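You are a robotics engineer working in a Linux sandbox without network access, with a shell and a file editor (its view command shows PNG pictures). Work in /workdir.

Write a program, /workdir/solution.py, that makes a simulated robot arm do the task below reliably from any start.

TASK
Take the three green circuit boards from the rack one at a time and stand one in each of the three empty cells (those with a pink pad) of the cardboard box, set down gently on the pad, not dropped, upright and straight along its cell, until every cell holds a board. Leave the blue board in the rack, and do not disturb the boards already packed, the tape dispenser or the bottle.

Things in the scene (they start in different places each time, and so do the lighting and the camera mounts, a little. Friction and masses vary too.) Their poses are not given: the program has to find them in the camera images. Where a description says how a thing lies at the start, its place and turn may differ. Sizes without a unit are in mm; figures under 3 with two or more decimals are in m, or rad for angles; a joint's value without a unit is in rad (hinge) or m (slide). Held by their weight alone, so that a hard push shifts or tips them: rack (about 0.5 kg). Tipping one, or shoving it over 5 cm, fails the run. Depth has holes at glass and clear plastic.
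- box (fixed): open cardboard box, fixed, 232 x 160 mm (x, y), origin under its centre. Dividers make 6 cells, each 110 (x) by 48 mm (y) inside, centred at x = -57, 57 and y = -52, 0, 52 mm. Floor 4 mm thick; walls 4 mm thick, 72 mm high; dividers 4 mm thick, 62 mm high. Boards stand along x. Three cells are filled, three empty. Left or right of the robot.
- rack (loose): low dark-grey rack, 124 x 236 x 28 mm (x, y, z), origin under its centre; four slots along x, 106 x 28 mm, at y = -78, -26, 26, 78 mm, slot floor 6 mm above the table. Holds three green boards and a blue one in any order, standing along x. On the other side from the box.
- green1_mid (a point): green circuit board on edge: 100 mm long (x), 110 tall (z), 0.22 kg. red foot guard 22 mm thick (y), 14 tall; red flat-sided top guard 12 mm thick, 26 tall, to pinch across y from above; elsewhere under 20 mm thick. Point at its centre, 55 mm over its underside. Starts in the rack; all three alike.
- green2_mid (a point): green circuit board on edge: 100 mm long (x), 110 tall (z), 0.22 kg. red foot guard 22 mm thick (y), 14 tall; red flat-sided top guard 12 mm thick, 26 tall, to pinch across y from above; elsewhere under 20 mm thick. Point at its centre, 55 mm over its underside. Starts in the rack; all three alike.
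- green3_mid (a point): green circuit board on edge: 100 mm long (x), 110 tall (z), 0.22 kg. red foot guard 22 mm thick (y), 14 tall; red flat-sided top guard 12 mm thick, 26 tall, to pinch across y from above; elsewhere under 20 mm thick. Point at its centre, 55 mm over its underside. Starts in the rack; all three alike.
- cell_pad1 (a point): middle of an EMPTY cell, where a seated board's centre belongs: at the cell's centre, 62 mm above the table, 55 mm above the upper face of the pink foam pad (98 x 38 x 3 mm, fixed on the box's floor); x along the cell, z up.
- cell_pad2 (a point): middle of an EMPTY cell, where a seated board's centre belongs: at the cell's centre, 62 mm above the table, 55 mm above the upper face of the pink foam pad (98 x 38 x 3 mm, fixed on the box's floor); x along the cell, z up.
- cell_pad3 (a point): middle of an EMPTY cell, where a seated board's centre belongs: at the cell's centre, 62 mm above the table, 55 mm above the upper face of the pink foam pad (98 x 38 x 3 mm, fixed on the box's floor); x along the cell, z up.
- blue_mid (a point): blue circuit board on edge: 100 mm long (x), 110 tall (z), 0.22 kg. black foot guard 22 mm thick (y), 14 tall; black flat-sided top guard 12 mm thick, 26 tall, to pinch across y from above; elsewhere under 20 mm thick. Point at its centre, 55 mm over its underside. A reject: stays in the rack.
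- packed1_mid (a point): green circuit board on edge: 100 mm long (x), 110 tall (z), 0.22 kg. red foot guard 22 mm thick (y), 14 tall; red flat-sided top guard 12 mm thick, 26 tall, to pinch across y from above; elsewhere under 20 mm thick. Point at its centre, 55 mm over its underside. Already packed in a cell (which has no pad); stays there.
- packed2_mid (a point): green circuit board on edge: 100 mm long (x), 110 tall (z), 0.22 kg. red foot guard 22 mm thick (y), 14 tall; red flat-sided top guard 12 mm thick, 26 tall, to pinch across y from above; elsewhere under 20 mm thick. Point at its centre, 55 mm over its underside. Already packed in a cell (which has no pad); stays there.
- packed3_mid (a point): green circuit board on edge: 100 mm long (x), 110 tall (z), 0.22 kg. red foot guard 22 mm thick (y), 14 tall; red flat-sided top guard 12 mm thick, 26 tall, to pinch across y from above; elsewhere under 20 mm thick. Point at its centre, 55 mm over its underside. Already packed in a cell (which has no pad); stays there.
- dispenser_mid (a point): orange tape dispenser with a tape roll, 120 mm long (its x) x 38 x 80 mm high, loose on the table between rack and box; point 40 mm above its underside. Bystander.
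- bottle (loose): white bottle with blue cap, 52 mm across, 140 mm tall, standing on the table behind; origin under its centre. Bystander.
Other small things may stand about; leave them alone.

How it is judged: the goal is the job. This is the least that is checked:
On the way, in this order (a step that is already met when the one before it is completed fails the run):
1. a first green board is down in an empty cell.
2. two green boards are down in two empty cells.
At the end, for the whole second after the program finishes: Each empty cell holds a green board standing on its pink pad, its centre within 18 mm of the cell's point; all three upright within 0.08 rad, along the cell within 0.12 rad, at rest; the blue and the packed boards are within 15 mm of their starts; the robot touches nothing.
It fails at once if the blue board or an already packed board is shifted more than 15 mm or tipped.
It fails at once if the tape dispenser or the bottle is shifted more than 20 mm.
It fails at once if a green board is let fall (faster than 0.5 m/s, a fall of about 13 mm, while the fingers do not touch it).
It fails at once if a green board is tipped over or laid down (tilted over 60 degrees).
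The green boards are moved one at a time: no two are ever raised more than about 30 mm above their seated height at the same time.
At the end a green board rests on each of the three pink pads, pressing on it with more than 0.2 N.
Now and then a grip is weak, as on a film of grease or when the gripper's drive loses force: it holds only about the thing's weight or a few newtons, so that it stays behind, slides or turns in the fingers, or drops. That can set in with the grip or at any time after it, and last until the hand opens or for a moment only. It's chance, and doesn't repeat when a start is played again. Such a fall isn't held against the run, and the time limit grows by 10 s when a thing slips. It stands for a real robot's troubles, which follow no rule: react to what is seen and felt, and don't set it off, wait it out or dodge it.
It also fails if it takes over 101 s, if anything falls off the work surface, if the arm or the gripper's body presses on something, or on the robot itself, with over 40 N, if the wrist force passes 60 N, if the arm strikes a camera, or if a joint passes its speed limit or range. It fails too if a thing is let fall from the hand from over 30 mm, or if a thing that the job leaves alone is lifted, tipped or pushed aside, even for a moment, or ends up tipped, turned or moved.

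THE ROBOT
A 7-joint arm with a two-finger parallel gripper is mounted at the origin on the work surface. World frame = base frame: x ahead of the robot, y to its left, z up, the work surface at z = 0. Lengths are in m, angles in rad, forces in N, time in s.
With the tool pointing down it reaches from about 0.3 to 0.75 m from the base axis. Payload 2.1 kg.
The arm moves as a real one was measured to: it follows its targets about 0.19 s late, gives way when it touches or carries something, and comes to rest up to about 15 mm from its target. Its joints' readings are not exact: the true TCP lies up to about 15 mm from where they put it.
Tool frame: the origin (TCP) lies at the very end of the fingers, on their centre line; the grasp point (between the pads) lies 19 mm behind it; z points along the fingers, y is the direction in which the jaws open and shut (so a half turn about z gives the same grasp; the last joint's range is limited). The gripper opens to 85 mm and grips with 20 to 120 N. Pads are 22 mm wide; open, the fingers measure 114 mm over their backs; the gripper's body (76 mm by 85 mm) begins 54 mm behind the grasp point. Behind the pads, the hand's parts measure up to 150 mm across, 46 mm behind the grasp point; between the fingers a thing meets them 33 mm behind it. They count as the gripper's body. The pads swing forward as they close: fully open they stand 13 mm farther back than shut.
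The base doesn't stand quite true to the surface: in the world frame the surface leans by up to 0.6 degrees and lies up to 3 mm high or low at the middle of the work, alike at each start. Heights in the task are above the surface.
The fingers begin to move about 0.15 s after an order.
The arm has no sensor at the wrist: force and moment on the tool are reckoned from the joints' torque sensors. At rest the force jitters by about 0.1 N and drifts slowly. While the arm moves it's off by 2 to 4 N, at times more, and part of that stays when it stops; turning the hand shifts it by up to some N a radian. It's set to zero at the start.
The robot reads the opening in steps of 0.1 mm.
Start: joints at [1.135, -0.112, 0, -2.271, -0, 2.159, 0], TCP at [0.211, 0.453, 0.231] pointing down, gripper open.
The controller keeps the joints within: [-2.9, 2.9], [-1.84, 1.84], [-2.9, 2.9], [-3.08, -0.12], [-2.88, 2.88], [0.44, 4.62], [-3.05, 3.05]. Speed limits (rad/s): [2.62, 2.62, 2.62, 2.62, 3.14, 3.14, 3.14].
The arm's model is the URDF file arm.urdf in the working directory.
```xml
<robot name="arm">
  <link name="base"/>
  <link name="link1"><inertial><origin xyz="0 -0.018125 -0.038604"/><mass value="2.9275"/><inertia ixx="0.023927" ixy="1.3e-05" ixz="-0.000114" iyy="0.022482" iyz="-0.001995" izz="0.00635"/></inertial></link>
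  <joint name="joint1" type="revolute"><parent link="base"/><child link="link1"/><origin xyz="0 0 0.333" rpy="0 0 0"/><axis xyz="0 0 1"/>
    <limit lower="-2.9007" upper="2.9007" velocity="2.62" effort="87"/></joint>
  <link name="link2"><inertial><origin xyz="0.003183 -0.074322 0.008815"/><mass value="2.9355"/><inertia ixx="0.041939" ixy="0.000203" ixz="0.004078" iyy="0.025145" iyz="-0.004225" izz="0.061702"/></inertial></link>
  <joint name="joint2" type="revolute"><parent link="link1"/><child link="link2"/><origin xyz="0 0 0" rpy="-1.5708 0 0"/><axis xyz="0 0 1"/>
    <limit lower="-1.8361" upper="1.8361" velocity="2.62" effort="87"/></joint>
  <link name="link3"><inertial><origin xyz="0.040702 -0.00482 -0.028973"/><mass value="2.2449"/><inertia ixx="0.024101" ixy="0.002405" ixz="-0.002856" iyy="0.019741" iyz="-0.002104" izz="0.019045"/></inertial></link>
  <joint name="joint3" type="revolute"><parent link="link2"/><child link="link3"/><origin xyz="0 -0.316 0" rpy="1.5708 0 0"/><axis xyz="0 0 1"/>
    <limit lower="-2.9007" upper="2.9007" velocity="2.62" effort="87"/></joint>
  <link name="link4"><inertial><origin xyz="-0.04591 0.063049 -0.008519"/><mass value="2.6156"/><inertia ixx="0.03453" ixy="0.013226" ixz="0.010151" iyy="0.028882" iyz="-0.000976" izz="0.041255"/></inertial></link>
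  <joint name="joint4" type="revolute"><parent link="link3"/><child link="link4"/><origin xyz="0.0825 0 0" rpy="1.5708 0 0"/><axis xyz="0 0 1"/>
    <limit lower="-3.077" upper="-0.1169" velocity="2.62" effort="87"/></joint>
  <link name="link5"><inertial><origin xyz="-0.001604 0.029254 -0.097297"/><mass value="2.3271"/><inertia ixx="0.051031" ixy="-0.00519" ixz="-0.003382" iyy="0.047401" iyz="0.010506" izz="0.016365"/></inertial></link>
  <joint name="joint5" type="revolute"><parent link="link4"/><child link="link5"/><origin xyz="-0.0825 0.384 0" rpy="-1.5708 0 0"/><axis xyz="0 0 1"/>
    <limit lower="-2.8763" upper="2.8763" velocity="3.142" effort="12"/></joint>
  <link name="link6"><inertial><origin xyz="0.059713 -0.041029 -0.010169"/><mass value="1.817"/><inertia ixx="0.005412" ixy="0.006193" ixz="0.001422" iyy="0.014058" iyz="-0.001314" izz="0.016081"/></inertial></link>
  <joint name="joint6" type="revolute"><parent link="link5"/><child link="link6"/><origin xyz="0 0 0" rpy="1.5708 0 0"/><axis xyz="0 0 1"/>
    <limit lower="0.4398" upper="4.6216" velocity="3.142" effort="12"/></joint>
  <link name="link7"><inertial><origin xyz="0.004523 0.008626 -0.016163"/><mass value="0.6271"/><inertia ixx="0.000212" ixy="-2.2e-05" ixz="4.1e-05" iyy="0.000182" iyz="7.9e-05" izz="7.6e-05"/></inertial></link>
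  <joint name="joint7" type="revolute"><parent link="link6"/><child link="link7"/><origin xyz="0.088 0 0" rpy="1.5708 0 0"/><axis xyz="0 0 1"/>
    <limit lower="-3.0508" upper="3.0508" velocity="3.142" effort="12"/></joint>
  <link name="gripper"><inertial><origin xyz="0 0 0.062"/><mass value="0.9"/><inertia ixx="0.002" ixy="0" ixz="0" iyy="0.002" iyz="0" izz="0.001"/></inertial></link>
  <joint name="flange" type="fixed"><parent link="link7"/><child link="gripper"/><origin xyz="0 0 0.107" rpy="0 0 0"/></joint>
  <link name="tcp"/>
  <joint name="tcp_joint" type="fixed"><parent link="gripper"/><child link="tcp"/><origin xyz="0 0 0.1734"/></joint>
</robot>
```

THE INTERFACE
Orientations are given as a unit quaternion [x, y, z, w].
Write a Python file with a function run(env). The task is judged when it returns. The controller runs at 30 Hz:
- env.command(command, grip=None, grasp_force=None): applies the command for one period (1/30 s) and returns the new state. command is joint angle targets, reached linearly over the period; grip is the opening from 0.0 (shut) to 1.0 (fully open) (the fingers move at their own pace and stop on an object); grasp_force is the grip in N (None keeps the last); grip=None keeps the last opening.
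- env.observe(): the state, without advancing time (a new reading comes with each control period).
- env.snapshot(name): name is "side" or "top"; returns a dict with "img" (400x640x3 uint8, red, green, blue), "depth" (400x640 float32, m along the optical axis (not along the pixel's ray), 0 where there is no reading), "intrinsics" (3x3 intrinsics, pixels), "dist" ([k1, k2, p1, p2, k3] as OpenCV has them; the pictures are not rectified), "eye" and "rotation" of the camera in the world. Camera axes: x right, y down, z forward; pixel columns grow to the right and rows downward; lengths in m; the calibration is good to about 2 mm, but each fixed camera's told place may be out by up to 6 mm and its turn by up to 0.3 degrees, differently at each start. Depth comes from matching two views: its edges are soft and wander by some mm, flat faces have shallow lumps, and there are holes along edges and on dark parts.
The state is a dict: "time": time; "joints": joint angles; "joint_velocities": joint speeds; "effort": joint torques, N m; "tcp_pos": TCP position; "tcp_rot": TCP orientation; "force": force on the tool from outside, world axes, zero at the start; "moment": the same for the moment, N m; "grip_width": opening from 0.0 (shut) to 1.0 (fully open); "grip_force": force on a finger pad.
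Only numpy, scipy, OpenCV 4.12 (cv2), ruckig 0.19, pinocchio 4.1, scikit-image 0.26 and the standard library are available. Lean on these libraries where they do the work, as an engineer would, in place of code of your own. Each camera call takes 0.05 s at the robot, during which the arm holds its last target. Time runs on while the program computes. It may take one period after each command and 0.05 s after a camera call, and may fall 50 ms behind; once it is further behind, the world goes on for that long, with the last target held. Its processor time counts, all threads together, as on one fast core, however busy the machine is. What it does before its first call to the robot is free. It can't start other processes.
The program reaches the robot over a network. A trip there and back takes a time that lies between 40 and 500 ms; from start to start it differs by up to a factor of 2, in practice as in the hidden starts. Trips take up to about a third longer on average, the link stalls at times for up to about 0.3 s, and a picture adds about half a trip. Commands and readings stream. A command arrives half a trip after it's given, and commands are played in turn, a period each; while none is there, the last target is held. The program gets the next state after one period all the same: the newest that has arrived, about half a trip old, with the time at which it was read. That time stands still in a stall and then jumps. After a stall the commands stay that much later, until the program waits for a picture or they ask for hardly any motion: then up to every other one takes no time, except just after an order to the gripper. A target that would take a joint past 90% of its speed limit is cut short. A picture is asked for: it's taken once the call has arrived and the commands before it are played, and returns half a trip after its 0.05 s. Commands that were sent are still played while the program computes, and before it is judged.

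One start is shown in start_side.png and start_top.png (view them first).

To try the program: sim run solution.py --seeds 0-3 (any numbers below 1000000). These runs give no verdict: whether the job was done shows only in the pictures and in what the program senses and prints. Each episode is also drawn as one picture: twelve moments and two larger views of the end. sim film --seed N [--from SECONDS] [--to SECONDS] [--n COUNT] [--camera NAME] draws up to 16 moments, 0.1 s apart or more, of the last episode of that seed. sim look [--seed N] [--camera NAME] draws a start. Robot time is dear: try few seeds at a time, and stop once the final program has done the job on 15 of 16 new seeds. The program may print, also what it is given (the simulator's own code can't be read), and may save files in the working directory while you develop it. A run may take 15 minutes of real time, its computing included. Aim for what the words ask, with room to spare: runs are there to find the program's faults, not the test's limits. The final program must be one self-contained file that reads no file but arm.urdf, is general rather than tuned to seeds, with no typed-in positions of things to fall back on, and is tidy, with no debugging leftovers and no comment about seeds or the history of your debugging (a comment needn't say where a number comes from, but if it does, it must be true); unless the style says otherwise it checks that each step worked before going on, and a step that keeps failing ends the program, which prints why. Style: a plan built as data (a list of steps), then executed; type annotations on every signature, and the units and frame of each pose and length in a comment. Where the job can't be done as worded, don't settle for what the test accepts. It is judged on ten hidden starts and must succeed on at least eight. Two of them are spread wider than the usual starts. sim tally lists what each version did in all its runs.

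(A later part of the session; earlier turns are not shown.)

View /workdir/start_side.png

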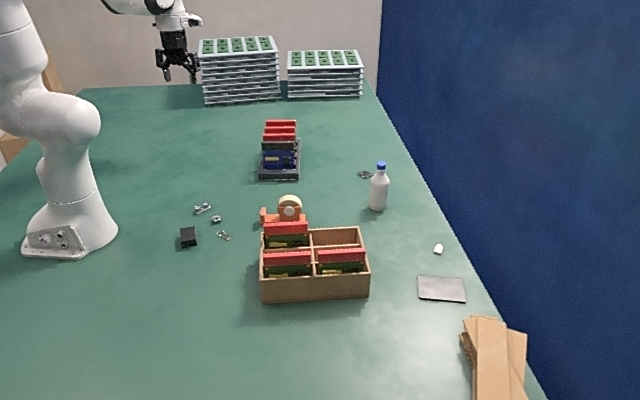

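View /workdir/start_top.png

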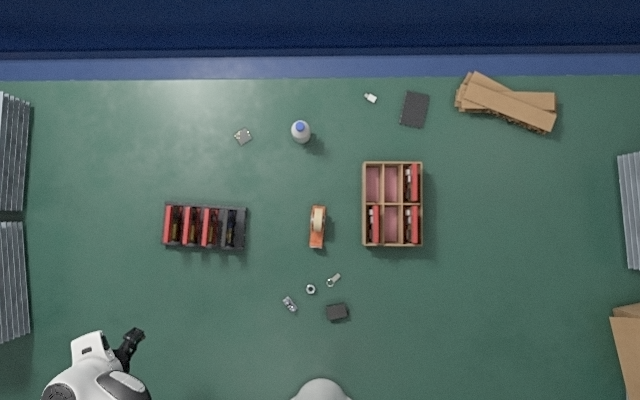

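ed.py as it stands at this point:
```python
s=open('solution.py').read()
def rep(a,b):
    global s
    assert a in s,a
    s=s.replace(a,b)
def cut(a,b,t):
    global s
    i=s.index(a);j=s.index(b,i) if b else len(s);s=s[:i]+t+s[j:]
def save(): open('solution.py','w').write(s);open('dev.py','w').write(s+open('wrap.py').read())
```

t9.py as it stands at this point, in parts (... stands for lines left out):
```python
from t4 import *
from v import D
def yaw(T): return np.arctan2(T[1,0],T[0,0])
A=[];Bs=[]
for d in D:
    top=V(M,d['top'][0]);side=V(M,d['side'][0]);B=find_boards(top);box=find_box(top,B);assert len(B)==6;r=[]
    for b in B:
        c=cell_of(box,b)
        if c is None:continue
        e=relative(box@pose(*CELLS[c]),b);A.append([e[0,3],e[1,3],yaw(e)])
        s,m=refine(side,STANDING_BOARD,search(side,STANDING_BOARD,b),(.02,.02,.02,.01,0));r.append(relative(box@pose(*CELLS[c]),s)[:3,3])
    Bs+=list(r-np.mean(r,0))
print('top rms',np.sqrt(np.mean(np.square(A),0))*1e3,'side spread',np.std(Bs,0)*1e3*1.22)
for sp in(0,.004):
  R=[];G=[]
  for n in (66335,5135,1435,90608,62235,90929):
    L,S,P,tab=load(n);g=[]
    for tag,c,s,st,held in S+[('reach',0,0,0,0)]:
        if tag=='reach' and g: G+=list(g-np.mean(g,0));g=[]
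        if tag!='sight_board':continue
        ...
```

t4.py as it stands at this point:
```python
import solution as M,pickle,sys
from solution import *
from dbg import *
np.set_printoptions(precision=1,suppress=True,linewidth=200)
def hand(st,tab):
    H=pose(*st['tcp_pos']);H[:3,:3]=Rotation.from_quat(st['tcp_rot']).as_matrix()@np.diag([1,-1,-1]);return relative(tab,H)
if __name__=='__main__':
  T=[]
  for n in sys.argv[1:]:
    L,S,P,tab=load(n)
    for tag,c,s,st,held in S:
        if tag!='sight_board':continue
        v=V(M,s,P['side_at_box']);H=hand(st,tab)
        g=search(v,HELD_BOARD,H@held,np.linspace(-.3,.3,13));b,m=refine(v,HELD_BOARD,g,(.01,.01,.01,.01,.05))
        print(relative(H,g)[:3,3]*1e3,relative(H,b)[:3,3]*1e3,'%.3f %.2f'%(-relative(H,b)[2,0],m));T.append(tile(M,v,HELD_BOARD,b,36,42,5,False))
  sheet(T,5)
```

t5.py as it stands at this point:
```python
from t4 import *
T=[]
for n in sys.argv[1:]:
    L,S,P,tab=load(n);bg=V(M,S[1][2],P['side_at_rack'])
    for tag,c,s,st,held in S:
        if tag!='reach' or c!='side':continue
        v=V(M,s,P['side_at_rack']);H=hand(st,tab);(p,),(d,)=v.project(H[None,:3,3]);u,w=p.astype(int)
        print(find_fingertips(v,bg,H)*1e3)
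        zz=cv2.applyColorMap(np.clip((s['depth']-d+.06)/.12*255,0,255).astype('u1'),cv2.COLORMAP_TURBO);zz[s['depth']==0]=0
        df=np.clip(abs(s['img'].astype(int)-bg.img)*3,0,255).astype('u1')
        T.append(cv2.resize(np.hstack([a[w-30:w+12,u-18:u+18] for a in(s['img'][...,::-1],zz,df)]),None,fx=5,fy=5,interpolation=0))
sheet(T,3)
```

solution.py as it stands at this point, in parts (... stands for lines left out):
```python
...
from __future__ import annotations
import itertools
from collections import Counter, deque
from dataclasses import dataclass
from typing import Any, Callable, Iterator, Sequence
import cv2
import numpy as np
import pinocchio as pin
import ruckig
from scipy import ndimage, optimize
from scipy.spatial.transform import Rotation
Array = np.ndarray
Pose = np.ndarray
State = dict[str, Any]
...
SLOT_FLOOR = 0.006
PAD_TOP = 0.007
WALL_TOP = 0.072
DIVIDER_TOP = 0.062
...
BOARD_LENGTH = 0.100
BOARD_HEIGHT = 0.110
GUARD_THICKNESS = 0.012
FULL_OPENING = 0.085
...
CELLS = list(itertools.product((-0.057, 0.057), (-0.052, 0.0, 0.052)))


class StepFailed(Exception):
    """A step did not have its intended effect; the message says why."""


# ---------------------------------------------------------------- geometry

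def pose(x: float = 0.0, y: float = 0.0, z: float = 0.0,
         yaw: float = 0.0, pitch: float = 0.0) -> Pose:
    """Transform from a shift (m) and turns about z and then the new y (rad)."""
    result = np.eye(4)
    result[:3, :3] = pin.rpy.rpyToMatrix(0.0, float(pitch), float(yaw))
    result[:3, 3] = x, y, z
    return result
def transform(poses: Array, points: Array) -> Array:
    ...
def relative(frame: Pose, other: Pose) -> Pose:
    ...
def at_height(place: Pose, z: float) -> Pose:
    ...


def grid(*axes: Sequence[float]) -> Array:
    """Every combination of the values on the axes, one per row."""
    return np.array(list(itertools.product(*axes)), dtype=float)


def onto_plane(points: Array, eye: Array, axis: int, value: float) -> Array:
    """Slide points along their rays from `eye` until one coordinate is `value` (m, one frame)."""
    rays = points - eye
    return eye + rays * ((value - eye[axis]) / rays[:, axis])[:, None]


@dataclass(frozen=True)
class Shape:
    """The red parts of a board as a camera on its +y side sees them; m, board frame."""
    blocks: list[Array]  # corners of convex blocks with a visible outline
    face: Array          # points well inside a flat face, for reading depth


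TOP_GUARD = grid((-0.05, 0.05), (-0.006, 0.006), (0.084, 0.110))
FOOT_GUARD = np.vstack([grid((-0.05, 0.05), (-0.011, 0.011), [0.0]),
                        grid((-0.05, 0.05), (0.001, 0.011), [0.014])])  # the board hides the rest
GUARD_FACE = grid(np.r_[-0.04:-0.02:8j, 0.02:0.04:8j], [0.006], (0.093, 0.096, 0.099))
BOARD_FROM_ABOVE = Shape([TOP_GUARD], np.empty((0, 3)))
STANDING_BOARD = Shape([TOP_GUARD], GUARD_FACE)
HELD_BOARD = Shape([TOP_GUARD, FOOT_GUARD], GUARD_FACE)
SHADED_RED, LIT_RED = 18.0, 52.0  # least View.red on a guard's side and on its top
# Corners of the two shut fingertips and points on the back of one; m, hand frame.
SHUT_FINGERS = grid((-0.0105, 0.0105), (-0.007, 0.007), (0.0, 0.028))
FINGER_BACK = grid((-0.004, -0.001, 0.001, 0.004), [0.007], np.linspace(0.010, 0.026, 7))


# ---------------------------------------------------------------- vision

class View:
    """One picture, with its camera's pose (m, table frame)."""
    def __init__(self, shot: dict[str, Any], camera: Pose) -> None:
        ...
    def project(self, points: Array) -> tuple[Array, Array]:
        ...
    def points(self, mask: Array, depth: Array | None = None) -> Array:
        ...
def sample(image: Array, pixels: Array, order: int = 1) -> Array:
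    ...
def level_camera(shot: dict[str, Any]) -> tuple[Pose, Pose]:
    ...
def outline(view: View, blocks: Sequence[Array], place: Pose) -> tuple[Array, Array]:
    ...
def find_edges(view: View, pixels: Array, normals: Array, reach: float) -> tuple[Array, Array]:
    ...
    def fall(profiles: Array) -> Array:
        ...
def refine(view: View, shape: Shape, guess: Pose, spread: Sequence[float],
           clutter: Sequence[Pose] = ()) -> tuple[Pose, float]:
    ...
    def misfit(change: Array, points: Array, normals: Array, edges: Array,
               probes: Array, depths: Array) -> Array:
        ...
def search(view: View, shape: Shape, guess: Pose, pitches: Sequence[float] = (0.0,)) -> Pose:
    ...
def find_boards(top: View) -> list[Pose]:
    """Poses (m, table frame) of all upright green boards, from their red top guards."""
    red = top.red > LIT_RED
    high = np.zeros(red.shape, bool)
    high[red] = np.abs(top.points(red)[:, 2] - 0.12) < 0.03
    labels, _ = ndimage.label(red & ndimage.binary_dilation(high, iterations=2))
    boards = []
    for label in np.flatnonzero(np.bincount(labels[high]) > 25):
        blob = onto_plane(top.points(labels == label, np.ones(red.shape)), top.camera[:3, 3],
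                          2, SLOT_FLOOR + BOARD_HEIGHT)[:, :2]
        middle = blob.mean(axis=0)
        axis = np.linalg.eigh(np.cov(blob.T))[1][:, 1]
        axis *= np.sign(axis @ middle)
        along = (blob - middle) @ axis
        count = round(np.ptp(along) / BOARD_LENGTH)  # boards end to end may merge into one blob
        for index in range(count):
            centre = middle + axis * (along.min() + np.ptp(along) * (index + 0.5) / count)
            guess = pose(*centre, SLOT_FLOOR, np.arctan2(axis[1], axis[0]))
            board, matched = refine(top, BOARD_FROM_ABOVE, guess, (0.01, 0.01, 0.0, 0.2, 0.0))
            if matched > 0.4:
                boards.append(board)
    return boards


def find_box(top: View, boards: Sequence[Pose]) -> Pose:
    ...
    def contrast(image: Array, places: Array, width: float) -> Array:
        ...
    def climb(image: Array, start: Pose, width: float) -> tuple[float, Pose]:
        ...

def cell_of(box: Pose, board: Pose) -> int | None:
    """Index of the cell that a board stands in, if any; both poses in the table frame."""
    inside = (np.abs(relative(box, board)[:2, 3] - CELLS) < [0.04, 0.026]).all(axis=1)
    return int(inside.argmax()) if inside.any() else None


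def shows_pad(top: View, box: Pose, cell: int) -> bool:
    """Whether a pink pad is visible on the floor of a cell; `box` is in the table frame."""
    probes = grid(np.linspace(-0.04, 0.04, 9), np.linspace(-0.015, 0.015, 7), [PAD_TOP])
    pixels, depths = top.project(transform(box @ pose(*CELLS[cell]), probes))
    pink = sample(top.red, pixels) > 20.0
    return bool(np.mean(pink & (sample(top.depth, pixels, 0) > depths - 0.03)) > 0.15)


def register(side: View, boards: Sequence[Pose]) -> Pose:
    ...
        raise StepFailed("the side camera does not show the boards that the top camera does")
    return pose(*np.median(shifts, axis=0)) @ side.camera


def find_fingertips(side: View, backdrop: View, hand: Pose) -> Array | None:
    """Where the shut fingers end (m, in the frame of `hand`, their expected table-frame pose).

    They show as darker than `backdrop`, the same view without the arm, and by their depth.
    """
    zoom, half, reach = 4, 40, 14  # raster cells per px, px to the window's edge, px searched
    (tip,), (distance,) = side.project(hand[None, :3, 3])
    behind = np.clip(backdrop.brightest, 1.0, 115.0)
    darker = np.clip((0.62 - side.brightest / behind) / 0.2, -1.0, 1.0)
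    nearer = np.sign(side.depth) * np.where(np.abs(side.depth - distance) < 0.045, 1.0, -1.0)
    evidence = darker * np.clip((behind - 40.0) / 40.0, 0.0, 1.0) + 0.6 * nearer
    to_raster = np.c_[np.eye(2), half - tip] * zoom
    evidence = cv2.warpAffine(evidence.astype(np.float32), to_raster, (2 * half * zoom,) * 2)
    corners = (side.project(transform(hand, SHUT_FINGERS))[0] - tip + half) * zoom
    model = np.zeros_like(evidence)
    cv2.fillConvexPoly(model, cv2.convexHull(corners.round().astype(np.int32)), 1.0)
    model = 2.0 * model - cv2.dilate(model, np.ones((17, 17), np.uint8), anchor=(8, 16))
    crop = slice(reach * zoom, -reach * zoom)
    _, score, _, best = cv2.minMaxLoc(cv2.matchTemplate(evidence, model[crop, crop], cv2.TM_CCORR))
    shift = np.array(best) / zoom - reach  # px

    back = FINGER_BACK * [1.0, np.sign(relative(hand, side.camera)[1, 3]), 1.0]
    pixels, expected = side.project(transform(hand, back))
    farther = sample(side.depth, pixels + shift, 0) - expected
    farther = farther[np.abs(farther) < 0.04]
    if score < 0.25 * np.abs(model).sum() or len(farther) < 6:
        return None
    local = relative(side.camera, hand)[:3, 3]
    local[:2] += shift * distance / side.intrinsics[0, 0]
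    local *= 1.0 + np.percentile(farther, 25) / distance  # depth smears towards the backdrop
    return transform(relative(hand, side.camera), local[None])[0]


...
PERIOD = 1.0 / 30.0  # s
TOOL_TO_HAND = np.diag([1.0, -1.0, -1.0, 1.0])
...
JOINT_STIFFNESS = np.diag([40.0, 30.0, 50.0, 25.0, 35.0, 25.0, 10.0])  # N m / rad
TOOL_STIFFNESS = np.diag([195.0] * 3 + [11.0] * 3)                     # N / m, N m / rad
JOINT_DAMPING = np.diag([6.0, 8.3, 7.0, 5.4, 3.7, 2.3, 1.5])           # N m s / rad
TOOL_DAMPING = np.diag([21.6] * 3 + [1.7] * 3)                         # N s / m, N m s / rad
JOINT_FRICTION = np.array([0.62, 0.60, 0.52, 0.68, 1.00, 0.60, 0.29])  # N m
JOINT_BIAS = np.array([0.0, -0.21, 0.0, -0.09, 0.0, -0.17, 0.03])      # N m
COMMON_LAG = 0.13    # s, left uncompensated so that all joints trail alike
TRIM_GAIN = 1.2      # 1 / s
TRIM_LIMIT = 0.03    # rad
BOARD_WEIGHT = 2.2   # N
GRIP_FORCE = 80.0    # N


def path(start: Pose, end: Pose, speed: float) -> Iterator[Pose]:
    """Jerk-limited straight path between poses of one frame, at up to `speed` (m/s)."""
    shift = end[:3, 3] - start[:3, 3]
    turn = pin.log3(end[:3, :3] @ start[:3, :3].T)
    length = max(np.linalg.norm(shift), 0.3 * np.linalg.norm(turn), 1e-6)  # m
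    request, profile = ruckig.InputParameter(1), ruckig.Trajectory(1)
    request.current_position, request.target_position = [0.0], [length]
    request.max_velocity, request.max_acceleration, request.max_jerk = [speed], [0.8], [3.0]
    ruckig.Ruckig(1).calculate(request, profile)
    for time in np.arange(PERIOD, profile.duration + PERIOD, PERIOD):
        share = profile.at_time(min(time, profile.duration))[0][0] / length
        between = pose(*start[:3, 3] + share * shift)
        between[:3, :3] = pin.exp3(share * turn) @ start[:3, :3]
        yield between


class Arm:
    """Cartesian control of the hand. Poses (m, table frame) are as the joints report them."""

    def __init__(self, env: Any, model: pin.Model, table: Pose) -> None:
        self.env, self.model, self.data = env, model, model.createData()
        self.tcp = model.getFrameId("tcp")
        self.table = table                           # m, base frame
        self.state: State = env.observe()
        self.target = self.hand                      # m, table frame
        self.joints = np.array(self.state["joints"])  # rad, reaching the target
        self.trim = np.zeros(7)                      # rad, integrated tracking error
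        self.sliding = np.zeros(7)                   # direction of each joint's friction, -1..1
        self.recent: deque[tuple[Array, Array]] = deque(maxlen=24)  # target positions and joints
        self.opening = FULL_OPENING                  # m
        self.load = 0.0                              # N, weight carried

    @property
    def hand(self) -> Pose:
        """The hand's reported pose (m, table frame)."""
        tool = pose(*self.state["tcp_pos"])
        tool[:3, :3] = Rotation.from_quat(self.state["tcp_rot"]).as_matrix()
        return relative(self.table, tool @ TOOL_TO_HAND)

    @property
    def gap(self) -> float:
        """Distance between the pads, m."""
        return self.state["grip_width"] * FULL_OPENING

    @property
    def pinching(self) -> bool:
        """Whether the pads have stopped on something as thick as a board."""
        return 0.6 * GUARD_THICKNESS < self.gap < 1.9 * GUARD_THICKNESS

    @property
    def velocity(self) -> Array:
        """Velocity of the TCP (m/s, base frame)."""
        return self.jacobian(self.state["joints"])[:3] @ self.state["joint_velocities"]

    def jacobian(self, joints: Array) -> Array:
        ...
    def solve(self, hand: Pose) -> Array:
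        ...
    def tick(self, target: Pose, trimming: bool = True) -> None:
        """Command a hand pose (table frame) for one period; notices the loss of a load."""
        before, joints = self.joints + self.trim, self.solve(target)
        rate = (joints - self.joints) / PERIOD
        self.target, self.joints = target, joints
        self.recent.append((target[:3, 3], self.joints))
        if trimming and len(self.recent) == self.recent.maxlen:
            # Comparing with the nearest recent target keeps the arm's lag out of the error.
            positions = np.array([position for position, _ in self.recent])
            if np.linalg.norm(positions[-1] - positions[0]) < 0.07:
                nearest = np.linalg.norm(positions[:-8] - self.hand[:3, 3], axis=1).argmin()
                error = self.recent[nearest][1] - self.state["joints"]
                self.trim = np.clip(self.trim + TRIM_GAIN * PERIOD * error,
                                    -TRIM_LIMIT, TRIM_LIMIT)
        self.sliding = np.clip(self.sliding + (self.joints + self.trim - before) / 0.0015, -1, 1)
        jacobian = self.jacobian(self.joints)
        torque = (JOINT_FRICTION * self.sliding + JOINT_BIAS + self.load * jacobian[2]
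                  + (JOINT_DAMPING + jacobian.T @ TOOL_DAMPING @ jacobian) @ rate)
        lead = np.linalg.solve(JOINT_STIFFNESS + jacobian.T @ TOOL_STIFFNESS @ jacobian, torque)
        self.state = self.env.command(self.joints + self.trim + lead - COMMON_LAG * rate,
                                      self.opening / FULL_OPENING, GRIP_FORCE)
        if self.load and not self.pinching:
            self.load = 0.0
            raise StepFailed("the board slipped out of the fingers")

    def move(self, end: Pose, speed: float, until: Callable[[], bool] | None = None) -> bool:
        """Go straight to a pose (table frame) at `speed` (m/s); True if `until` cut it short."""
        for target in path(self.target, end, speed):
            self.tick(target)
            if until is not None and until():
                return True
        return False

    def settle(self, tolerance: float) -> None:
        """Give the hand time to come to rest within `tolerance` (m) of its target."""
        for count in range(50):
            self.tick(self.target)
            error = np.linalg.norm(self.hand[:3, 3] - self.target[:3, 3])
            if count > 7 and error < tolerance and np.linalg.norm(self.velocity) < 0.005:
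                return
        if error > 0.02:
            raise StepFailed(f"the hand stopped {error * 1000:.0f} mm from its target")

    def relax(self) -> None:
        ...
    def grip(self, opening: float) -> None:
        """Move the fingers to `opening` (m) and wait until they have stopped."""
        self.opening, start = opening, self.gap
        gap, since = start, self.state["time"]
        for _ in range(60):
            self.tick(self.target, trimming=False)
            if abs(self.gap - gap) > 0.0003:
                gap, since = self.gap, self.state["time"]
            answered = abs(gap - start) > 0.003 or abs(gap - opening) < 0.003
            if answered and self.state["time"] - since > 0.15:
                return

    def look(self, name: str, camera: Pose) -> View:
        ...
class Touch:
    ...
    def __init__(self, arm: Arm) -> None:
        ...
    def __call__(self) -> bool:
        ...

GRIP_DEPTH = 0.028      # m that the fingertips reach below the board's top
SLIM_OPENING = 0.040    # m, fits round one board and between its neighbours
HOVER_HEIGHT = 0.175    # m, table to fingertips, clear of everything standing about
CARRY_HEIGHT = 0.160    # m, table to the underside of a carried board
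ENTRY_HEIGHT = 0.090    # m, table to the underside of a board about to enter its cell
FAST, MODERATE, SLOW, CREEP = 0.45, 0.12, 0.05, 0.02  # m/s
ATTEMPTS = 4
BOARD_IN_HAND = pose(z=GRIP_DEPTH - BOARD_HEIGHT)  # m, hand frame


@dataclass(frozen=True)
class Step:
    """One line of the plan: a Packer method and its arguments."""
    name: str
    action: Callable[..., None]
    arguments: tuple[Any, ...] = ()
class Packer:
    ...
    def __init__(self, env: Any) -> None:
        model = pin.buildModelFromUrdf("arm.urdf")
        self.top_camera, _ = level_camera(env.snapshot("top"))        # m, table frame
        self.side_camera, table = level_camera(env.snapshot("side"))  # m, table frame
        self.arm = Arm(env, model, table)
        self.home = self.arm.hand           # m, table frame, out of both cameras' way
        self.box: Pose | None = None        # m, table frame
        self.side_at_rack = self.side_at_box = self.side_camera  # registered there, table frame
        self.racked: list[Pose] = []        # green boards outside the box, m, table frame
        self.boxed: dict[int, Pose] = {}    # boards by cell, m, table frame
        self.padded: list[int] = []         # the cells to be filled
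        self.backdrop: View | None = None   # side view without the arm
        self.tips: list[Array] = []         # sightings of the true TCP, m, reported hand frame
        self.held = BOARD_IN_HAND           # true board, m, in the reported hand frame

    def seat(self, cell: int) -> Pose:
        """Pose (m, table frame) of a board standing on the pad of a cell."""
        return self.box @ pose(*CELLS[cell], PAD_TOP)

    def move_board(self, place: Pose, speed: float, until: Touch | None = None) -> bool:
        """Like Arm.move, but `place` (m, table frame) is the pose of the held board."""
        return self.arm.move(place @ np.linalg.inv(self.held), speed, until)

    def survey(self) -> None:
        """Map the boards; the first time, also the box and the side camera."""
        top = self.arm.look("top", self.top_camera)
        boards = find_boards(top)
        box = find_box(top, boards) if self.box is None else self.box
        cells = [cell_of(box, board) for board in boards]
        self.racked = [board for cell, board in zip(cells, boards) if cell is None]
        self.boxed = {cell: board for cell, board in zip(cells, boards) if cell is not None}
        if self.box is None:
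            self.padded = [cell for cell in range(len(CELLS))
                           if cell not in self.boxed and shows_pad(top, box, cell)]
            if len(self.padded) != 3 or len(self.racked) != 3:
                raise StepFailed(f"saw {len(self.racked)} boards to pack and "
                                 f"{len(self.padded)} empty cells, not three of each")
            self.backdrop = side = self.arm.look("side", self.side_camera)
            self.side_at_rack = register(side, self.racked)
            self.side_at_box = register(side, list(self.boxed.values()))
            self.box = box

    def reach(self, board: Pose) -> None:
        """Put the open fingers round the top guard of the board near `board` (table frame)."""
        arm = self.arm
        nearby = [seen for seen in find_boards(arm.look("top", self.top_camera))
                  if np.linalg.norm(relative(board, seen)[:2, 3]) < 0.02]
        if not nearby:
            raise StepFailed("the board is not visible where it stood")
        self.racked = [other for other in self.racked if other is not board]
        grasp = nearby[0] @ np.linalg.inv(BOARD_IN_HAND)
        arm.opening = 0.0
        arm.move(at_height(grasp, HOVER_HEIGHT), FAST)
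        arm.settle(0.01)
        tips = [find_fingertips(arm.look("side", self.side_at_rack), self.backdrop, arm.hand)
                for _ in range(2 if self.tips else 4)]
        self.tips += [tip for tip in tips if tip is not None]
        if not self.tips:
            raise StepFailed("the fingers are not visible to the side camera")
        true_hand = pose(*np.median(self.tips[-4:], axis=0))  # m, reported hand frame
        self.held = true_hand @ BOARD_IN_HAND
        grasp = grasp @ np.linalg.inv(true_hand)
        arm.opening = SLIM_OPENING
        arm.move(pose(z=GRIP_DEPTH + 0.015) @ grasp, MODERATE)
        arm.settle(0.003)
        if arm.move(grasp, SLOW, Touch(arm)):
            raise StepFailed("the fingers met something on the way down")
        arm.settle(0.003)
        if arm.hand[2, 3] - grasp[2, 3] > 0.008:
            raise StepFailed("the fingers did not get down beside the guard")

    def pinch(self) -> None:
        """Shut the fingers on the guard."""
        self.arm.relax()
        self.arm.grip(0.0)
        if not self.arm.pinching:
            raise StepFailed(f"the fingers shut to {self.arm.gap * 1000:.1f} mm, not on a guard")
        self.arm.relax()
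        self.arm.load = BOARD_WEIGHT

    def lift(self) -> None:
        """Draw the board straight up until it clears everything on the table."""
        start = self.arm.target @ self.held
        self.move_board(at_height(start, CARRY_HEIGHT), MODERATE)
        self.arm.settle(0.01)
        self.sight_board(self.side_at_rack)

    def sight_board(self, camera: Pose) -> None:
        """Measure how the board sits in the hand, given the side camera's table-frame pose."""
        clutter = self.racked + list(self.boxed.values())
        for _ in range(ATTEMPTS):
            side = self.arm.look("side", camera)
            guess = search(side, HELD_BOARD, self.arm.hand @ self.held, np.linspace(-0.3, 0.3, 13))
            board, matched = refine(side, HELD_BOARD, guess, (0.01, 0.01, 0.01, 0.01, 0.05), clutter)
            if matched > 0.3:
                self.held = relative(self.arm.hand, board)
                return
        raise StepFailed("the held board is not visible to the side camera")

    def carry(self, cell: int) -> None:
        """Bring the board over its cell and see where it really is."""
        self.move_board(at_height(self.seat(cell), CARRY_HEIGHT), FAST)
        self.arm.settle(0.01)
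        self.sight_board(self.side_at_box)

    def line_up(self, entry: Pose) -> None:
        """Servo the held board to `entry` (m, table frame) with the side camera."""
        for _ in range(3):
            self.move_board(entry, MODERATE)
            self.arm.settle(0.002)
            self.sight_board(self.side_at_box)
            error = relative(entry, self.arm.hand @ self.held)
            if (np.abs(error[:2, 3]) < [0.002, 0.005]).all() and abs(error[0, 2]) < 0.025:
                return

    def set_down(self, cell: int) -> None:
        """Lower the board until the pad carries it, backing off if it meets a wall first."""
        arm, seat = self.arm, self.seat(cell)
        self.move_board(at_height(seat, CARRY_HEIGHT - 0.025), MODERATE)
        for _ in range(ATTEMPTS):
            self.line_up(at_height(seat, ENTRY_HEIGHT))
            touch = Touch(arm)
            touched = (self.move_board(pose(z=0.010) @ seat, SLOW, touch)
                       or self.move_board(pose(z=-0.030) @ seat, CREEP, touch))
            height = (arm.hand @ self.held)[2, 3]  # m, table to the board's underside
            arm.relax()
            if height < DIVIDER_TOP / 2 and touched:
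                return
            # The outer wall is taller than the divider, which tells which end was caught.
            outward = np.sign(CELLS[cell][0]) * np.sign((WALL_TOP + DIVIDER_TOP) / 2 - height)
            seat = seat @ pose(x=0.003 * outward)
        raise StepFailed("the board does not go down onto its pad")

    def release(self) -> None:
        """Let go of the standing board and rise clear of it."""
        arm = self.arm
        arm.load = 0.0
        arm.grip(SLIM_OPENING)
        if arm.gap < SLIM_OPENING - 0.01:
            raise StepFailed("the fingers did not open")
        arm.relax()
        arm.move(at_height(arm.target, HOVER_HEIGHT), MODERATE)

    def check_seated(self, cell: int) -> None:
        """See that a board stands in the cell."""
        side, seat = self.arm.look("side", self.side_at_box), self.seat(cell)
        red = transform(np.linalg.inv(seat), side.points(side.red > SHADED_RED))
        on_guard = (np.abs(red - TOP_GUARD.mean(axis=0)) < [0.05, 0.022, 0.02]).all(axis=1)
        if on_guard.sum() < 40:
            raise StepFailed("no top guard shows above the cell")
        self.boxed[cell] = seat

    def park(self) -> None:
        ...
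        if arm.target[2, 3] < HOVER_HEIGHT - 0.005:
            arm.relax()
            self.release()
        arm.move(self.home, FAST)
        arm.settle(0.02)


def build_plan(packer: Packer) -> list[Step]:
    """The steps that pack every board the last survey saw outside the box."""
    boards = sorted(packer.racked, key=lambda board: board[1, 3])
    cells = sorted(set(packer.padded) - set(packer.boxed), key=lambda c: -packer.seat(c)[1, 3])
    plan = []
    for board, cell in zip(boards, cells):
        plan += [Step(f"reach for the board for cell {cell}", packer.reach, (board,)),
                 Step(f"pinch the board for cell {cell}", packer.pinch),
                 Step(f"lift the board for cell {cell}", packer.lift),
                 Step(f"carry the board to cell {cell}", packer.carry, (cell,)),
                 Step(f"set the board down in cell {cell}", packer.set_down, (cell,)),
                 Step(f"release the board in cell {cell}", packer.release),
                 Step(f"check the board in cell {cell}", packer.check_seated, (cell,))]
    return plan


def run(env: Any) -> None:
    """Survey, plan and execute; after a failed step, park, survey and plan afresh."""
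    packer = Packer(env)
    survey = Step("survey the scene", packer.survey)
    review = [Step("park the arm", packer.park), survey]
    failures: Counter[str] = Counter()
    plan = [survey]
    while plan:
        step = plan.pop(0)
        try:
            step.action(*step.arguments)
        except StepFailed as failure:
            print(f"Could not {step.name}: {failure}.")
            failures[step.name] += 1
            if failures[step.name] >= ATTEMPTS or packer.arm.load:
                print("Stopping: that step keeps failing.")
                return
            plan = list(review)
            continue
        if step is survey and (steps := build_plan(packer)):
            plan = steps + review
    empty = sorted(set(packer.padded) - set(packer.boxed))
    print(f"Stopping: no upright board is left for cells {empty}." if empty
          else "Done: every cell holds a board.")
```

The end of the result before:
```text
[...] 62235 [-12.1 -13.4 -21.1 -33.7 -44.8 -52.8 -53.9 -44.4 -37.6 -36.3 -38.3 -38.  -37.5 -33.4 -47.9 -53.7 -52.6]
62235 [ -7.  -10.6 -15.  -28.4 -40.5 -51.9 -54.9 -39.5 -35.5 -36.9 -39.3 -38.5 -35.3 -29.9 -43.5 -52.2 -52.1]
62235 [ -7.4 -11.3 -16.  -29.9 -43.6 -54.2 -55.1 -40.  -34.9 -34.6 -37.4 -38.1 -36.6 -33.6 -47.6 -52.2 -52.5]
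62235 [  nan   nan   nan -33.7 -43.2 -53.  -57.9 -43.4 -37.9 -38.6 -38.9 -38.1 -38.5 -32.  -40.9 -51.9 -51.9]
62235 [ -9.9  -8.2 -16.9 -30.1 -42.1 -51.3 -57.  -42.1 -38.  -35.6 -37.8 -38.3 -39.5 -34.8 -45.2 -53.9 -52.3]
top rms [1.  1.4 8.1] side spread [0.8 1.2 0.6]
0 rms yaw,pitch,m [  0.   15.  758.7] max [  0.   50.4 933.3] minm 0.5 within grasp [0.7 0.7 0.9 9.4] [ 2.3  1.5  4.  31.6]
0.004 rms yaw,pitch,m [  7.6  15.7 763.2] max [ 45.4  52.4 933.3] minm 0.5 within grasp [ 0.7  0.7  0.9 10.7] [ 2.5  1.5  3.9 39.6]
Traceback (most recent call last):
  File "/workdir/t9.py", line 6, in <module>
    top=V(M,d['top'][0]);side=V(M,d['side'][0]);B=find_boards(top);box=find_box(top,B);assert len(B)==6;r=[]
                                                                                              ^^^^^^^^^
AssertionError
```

```bash
cd /workdir; sed -i 's/assert len(B)==6;/print(len(B),end=" ");/; s/for sp in(0,.004)/for sp in(0,)/' t9.py; python t9.py; cp solution.py bak2.py; sed -i 's/^BOARD_FROM_ABOVE = Shape(\[TOP_GUARD\]/BOARD_FROM_ABOVE = Shape([TOP_GUARD[1::2]]/' solution.py; python t9.py; cp bak2.py solution.py
sed -i 's/(.01,.01,.01,.01,.05)/(.01,.01,.01,0,.02)/' t4.py; python t4.py 66335 90608; python - <<'E'
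from t4 import *
L,S,P,tab=load(66335);T=[]
for tag,c,s,st,held in [x for x in S if x[0]=='sight_board'][7:9]:
        v=V(M,s,P['side_at_box']);H=hand(st,tab)
        g=search(v,HELD_BOARD,H@pose(*held[:3,3]));b,m=refine(v,HELD_BOARD,g,(.01,.01,.01,0,0));T.append(tile(M,v,HELD_BOARD,b,36,36,11,True))
sheet(T,1)
E
```

View /workdir/pics/a.png

```text
6 6 6 6 6 6 5 6 top rms [ 1.   1.3 16.2] side spread [0.8 1.3 0.9]
0 rms yaw,pitch,m [  0.   14.5 686.9] max [  0.   44.5 900. ] minm 0.4523809523809524 within grasp [0.8 0.7 0.9 9.9] [ 2.3  1.4  4.1 29.4]
6 6 6 6 6 6 6 6 top rms [ 1.   1.1 10.8] side spread [0.8 1.3 0.9]
0 rms yaw,pitch,m [  0.   14.5 686.9] max [  0.   44.5 900. ] minm 0.4523809523809524 within grasp [0.8 0.7 0.9 9.9] [ 2.3  1.4  4.1 29.4]
[  9.9   6.3 -86. ] [ 10.5   8.1 -87.9] 0.009 0.74
[  2.3   6.7 -85.1] [  3.9   8.6 -87.9] 0.014 0.76
[  3.2   6.1 -86.8] [  5.1   6.6 -87.3] -0.009 0.64
[  7.5   5.6 -88. ] [  9.9   6.3 -89.3] 0.009 0.76
[  2.5   5.6 -90.4] [  5.7   6.2 -91.2] 0.016 0.61
[  7.1   7.6 -90.7] [  6.1   7.9 -91.3] 0.010 0.59
[  8.7   2.7 -84.4] [  8.2   2.8 -86. ] 0.003 0.83
[  3.5   6.5 -87.8] [  8.6   7.6 -89.5] -0.001 0.44
[  6.7   7.7 -94.5] [  6.5   7.7 -95.4] 0.016 0.60
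[  4.4   7.  -94.4] [  5.7   6.6 -95.2] 0.030 0.56
[ -3.7   5.5 -74.8] [ -1.9   6.1 -76.1] -0.003 0.61
[ -5.9   6.3 -73.8] [ -5.5   5.6 -74.5] 0.000 0.80
[-10.2   3.4 -73.9] [ -5.1   3.4 -74.2] -0.002 0.79
[ -3.8   6.7 -77.6] [ -2.9   7.6 -79.3] 0.009 0.67
[ -1.8   7.7 -75.3] [ -2.8   6.1 -76.5] -0.010 0.74
[ -6.1   6.  -74. ] [ -2.1   5.8 -77.5] -0.028 0.40
[ -3.6   4.5 -72.1] [  0.7   4.6 -77.5] -0.051 0.52
[ -2.5   4.7 -74.8] [ -3.1   3.3 -77.1] -0.016 0.45
[ -4.3   4.9 -74.9] [ -3.7   5.3 -75.9] 0.005 0.76
[ -7.    7.6 -73.8] [ -5.8   6.9 -76.5] 0.032 0.49
[ -6.1   6.6 -72.8] [ -4.    5.9 -75. ] 0.004 0.78
[ -2.9   6.9 -74.7] [ -2.6   6.6 -76. ] -0.012 0.82
```

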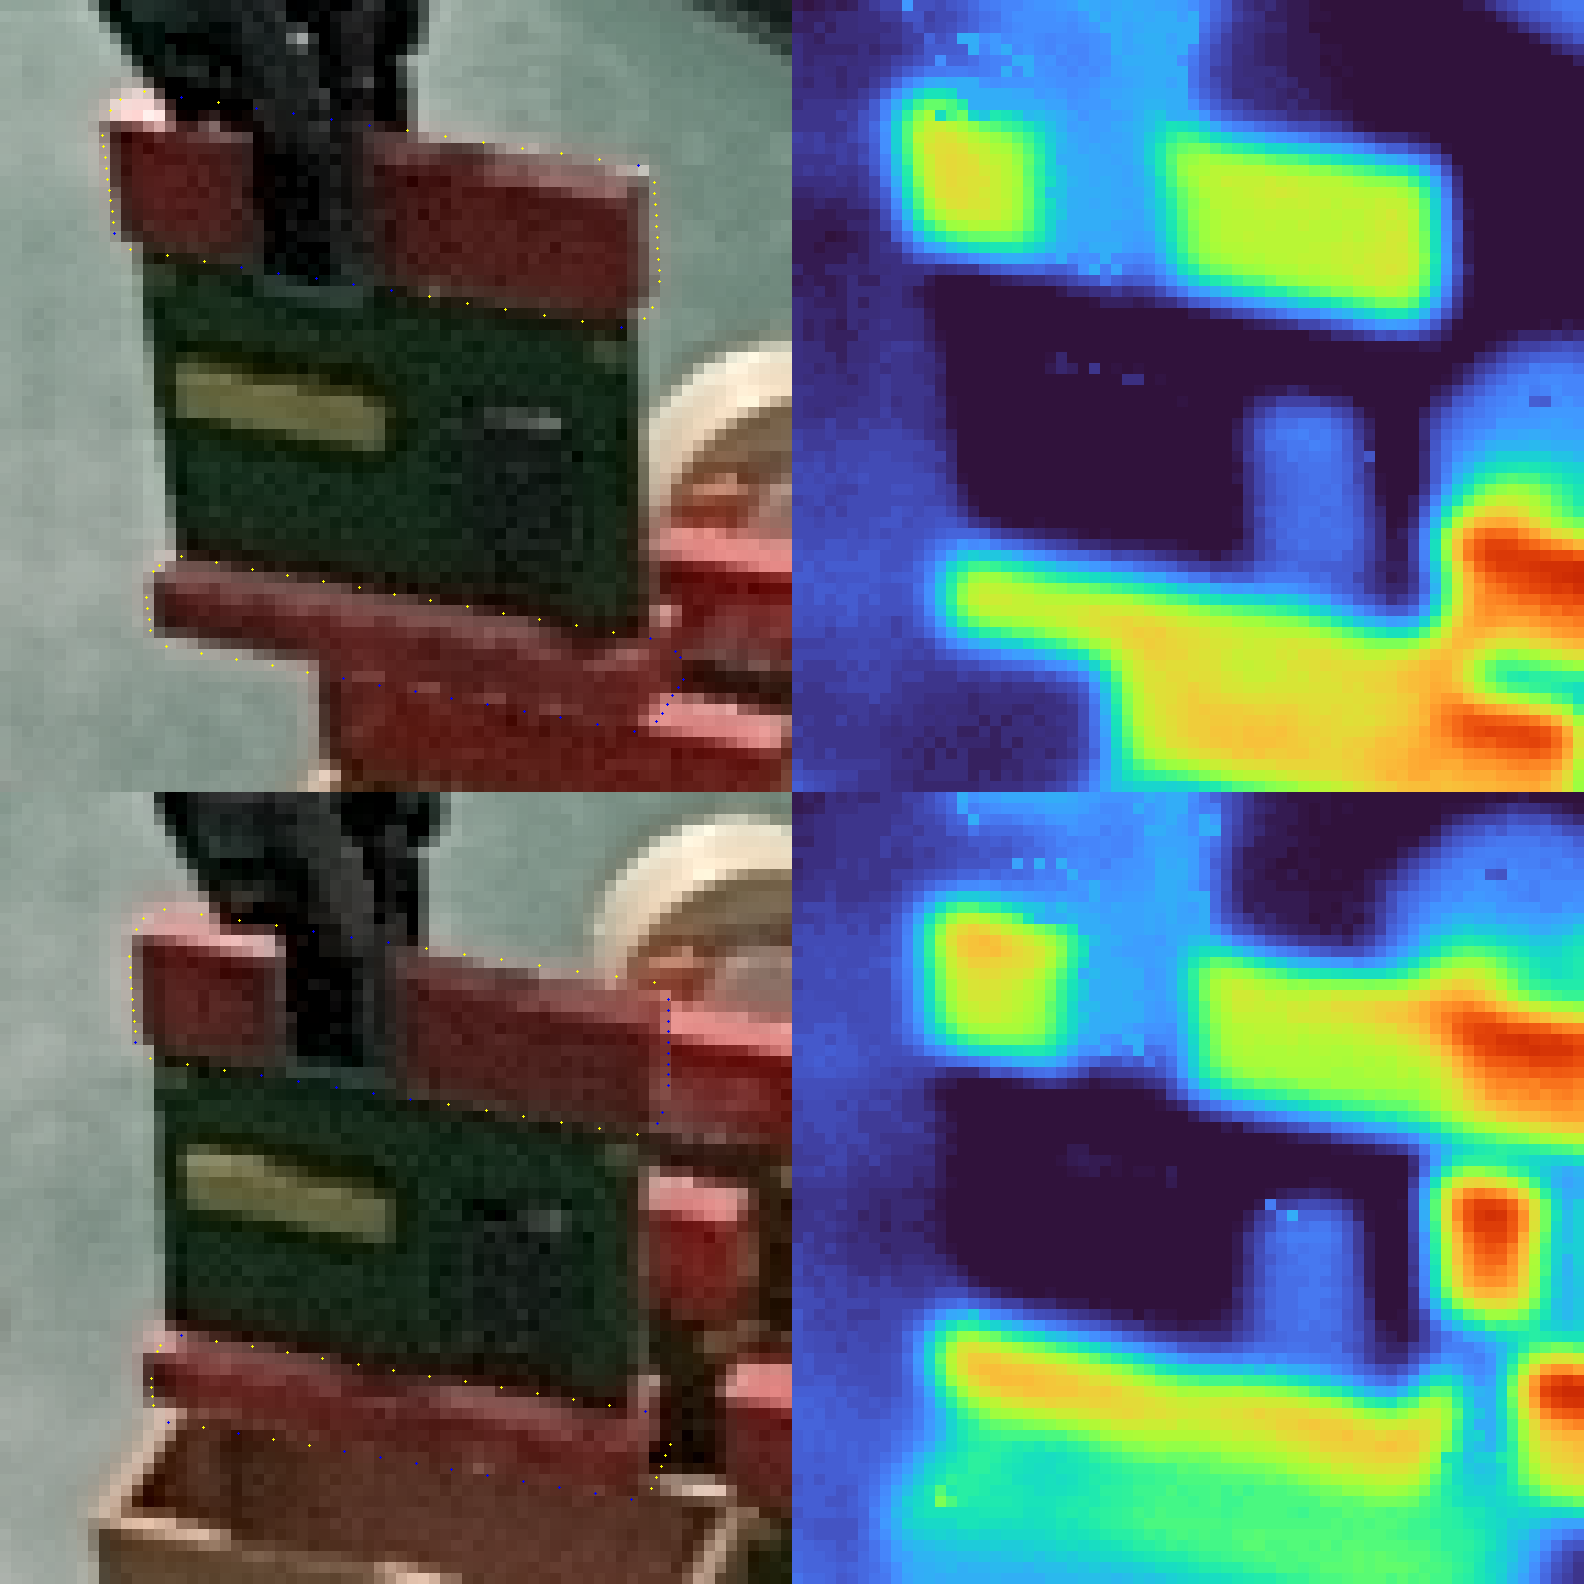

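```bash
cd /workdir; cp bak.py solution.py; python - <<'E'
from ed import *
rep("# Corners of the two shut fingertips and points on the back of one; m, hand frame.","# Corners of the two shut fingertips and points on the gripper's round body; m, hand frame.")
cut("FINGER_BACK = ","\n\n\n","""BODY_FACE = np.array([(0.038 * np.cos(angle), 0.038 * np.sin(angle), z) for angle, z
                      in grid(np.linspace(-0.35, 0.35, 7), np.linspace(0.122, 0.152, 9))])""")
rep("They show as darker than `backdrop`, the same view without the arm, and by their depth.","""Their bearing comes from their outline against `backdrop`, the same view without the arm.
    Their range comes from the gripper's body, as they are too thin to give a steady depth.""")
cut("    back = FINGER_BACK","    farther = sample",'''    eye = relative(hand, side.camera)[:3, 3]
    pixels, expected = side.project(transform(hand @ pose(yaw=np.arctan2(eye[1], eye[0])),
                                              BODY_FACE))
''')
rep("np.percentile(farther, 25) / distance  # depth smears towards the backdrop","np.median(farther) / distance")
rep("len(farther) < 6","len(farther) < 15");rep("score < 0.25 * np.abs","score < 0.15 * np.abs")
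cut("        blob = onto_plane","        middle = blob.mean",'''        floor = np.percentile(top.points(high & (labels == label))[:, 2], 70) - BOARD_HEIGHT
        if abs(floor - SLOT_FLOOR) < 0.012:  # within the depth's noise of standing properly
            floor = SLOT_FLOOR
        eye = top.camera[:3, 3]
        rays = top.points(labels == label, np.ones(red.shape)) - eye
        blob = (eye + rays * (floor + BOARD_HEIGHT - eye[2]) / rays[:, 2:])[:, :2]
''')
rep("pose(*centre, SLOT_FLOOR,","pose(*centre, floor,")
cut("def onto_plane","@dataclass","")
rep("< [0.04, 0.026]).all(axis=1)","< [0.015, 0.018]).all(axis=1)")
rep("a board stands in, if any","a board stands upright in, if any")
rep("GRIP_FORCE = 80.0    # N","GRIP_FORCE = 80.0    # N\nFULL_FORCE = 120.0   # N, once a grip is felt to weaken")
rep("        self.load = 0.0                              # N, weight carried","        self.squeeze = GRIP_FORCE                    # N\n        self.load = 0.0                              # N, weight carried")
rep('''    @property
    def velocity''','''    @property
    def firm(self) -> bool:
        """Whether the pads press about as hard as they were told to."""
        return self.state["grip_force"] > GRIP_FORCE / 2

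    @property
    def velocity''')
rep('''FULL_OPENING, GRIP_FORCE)
''','''FULL_OPENING, self.squeeze)
        if self.load and not self.firm:
            self.squeeze = FULL_FORCE
''')
rep("self.opening, start = opening, self.gap","self.opening, self.squeeze, start = opening, GRIP_FORCE, self.gap")
rep("ATTEMPTS = 4\n","ATTEMPTS = 4\nLAST_REVIEW = 93.0      # s, after which there is no time left to park and look again\n")
rep("until: Touch | None = None) -> bool:","\n                   until: Callable[[], bool] | None = None) -> bool:");rep("speed: float, \n","speed: float,\n")
rep("# green boards outside the box,","# green boards not in a cell,")
rep('''            self.side_at_box = register(side, list(self.boxed.values()))
''','''            self.side_at_box = register(side, [centred(board, box @ pose(*CELLS[cell]))
                                               for cell, board in self.boxed.items()])
''')
rep("def shows_pad",'''def centred(board: Pose, cell: Pose) -> Pose:
    """A board's pose drawn towards its cell's by up to the 2 mm of its noise (table frame)."""
    return board @ pose(*np.clip(relative(board, cell)[:2, 3], -0.002, 0.002))


def shows_pad''')
rep('''Touch(arm)):
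            raise''','''Touch(arm)):
            arm.relax()
            self.tips.clear()
            raise''')
rep("range(2 if self.tips else 4)","range(2 if self.tips else 3)")
cut("    def pinch(","    def carry(",'''    def pinch(self) -> None:
        """Shut the fingers on the guard."""
        arm = self.arm
        arm.relax()
        arm.grip(0.0)
        if not arm.pinching:
            raise StepFailed(f"the fingers shut to {arm.gap * 1000:.1f} mm, not on a guard")
        if not arm.firm:
            raise WeakGrip("the pads hardly press")
        arm.relax()
        arm.load = BOARD_WEIGHT

    def lift(self) -> None:
        """Draw the board clear of everything, but put it back if the grip weakens by its slot."""
        arm, start = self.arm, self.arm.target
        clear = pose(z=CARRY_HEIGHT - SLOT_FLOOR) @ start
        if arm.move(clear, MODERATE, lambda: not arm.firm and arm.hand[2, 3] < start[2, 3] + 0.02):
            arm.move(start, MODERATE)
            arm.settle(0.005)
            if arm.hand[2, 3] < start[2, 3] + 0.015:
                arm.relax()
                raise WeakGrip("the grip went weak")
            arm.move(clear, MODERATE)

    def sight_board(self) -> None:
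        """Measure how the board sits in the hand: square, unless it has clearly turned."""
        clutter = self.racked + list(self.boxed.values())
        for _ in range(ATTEMPTS):
            side = self.arm.look("side", self.side_at_box)
            square = self.arm.hand @ pose(*self.held[:3, 3])
            guess = search(side, HELD_BOARD, square, np.linspace(-0.3, 0.3, 13))
            board, matched = refine(side, HELD_BOARD, guess, (0.01, 0.01, 0.01, 0.0, 0.05), clutter)
            if abs(relative(square, board)[0, 2]) < 0.06 or matched < 0.4:
                board, matched = refine(side, HELD_BOARD, search(side, HELD_BOARD, square),
                                        (0.01, 0.01, 0.01, 0.0, 0.0), clutter)
            if matched > 0.25:
                self.held = relative(self.arm.hand, board)
                return
        raise StepFailed("the held board is not visible to the side camera")

''')
rep("self.sight_board(self.side_at_box)","self.sight_board()")
rep("if (np.abs(error[:2, 3]) < [0.002, 0.005]).all() and abs(error[0, 2]) < 0.025:","if (np.abs(error[:2, 3]) < [0.002, 0.005]).all() and abs(error[0, 2]) < 0.04:")
cut("            touched = (self.move_board","            # The outer wall",'''
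            def down() -> bool:
                """Resistance is felt, or a weakly held board is being pushed up the fingers."""
                return touch() or self.height < PAD_TOP - (0.012 if arm.firm else 0.005)

            touched = (self.move_board(pose(z=0.010) @ seat, SLOW, down)
                       or self.move_board(pose(z=-0.030) @ seat, CREEP, down))
            arm.relax()
            if touched and self.height < (PAD_TOP + 0.01 if arm.squeeze == GRIP_FORCE
                                          else PAD_TOP + GRIP_DEPTH):
                return
''')
rep("/ 2 - height)","/ 2 - self.height)")
rep('''    def move_board(''','''    @property
    def height(self) -> float:
        """Height of the held board's underside (m, table frame)."""
        return (self.arm.hand @ self.held)[2, 3]

    def move_board(''')
cut("    def release(","    def check_seated",'''    def release(self) -> None:
        """Open the fingers just wide enough to free the board."""
        self.arm.load = 0.0
        self.arm.grip(SLIM_OPENING)
        if self.arm.gap < SLIM_OPENING - 0.01:
            raise StepFailed("the fingers did not open")

    def rise(self) -> None:
        """Take the empty hand straight up until it is clear of the boards."""
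        arm = self.arm
        if arm.target[2, 3] < HOVER_HEIGHT:
            arm.move(at_height(arm.target, HOVER_HEIGHT), MODERATE)

''')
cut("        arm = self.arm\n        if arm.target[2, 3] < HOVER_HEIGHT - 0.005","def build_plan",'''        if self.arm.pinching:
            self.release()
        self.rise()
        self.arm.move(self.home, FAST)
        self.arm.settle(0.02)


''')
rep('''packer.release),
''','''packer.release),
                 Step(f"rise from cell {cell}", packer.rise),
''')
rep("saw outside the box","saw outside the cells")
rep('''

# ---------------------------------------------------------------- geometry''','''

class WeakGrip(StepFailed):
    """The grip is weak, and the board stands between the fingers where it was found."""


# ---------------------------------------------------------------- geometry''')
rep("if error > 0.02:","if error > 0.03:")
cut("def run(",None,'''def run(env: Any) -> None:
    """Survey, plan and execute; a failed step is repeated, or the job is planned afresh."""
    packer = Packer(env)
    park, survey = Step("park the arm", packer.park), Step("survey the scene", packer.survey)
    regrip = [Step("loosen the grip", packer.release), Step("pinch again", packer.pinch)]
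    failures: Counter[str] = Counter()
    plan = [survey]
    while plan:
        step = plan.pop(0)
        if step is park and not packer.empty_cells and packer.arm.state["time"] > LAST_REVIEW:
            break
        try:
            step.action(*step.arguments)
        except StepFailed as failure:
            print(f"Could not {step.name}: {failure}.")
            failures[step.name] += 1
            if failures[step.name] >= ATTEMPTS:
                print("Stopping: that step keeps failing.")
                return
            if isinstance(failure, WeakGrip):
                plan = regrip + ([] if step.action == packer.pinch else [step]) + plan
            elif packer.arm.load:
                plan = [step] + plan
            else:
                plan = [park, survey]
        else:
            if step is survey and (steps := build_plan(packer)):
                plan = steps + [park, survey]
    if packer.empty_cells:
        print(f"Stopping: no upright board is left for cells {packer.empty_cells}.")
    else:
        print("Done: every cell holds a board.")
''')
rep("sorted(set(packer.padded) - set(packer.boxed), key=lambda c: -packer.seat(c)[1, 3])","sorted(packer.empty_cells, key=lambda cell: -packer.seat(cell)[1, 3])")
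rep('''    @property
    def height''','''    @property
    def empty_cells(self) -> list[int]:
        """The cells that still lack a board."""
        return [cell for cell in self.padded if cell not in self.boxed]

    @property
    def height''')
save()
E
sed -i 's/print(find_fingertips(v,bg,H)\*1e3)/r=find_fingertips(v,bg,H);print(r if r is None else r*1e3,end="")/; s/^    for tag,c/    print()\n    for tag,c/' t5.py; python t5.py 66335 90929 5135 1435 90608 62235; echo; python t9.py
```

```text

[ 9.5  6.7 -7. ][10.7  8.  -7.8][ 9.7  9.1 -8.6][ 9.7  9.1 -8.6][13.2  6.7 -8.6][11.8  6.3 -8.2][ 14.9   5.3 -14.5][ 12.5   5.1 -14.7]
[-11.   11.9  -4.4][-11.4  12.   -3.3][-11.1  12.5  -3.6][-12.1  10.6  -1.3][-12.1  10.5  -1.3][-12.4  10.8  -2.2][-12.2   8.2  -3.5][-12.7   9.4  -3.7][-12.7   8.2  -2.2]
[-0.2  1.7 -3.9][-0.4  2.3 -3.4][ 0.   1.2 -2.9][-0.3  2.  -3.3][-1.7  2.4 -2.1][-3.3  2.7 -2.5][-3.4  2.4 -4.7][-2.9  1.4 -2.5]
[-9.4 -0.8 -6.3][-10.3   2.3  -6.5][-10.5   3.1  -6.2][-10.3   2.2  -5. ][-12.1   4.9  -4.9][-10.4   1.7  -5.5][-12.1   1.5  -6.4][-10.6   1.4  -4.5]
[-6.1  2.8 -0.8][-5.8  2.2 -4. ][-5.1  1.6 -2.1][-5.6  1.5 -0.3][-6.3  1.3 -1.5][-5.6  1.  -1.7][-6.5  1.6 -2.8][-6.6  1.8 -1.7]
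[-7.6  0.3 -4.7][-7.6  0.9 -6.5][-7.5  2.2 -6.4][-7.5  2.1 -6.3][-7.6 -0.  -6.8][-6.9  1.3 -8.2][-8.2 -0.2 -7.1][-9.   2.1 -5.9][-7.7  0.8 -8.5][-7.8  0.4 -7.5]
6 6 6 6 6 6 6 6 top rms [1.  1.4 8.1] side spread [0.8 1.2 0.6]
0 rms yaw,pitch,m [  0.   15.  758.7] max [  0.   50.4 933.3] minm 0.5 within grasp [0.7 0.7 0.9 9.4] [ 2.3  1.5  4.  31.6]
```

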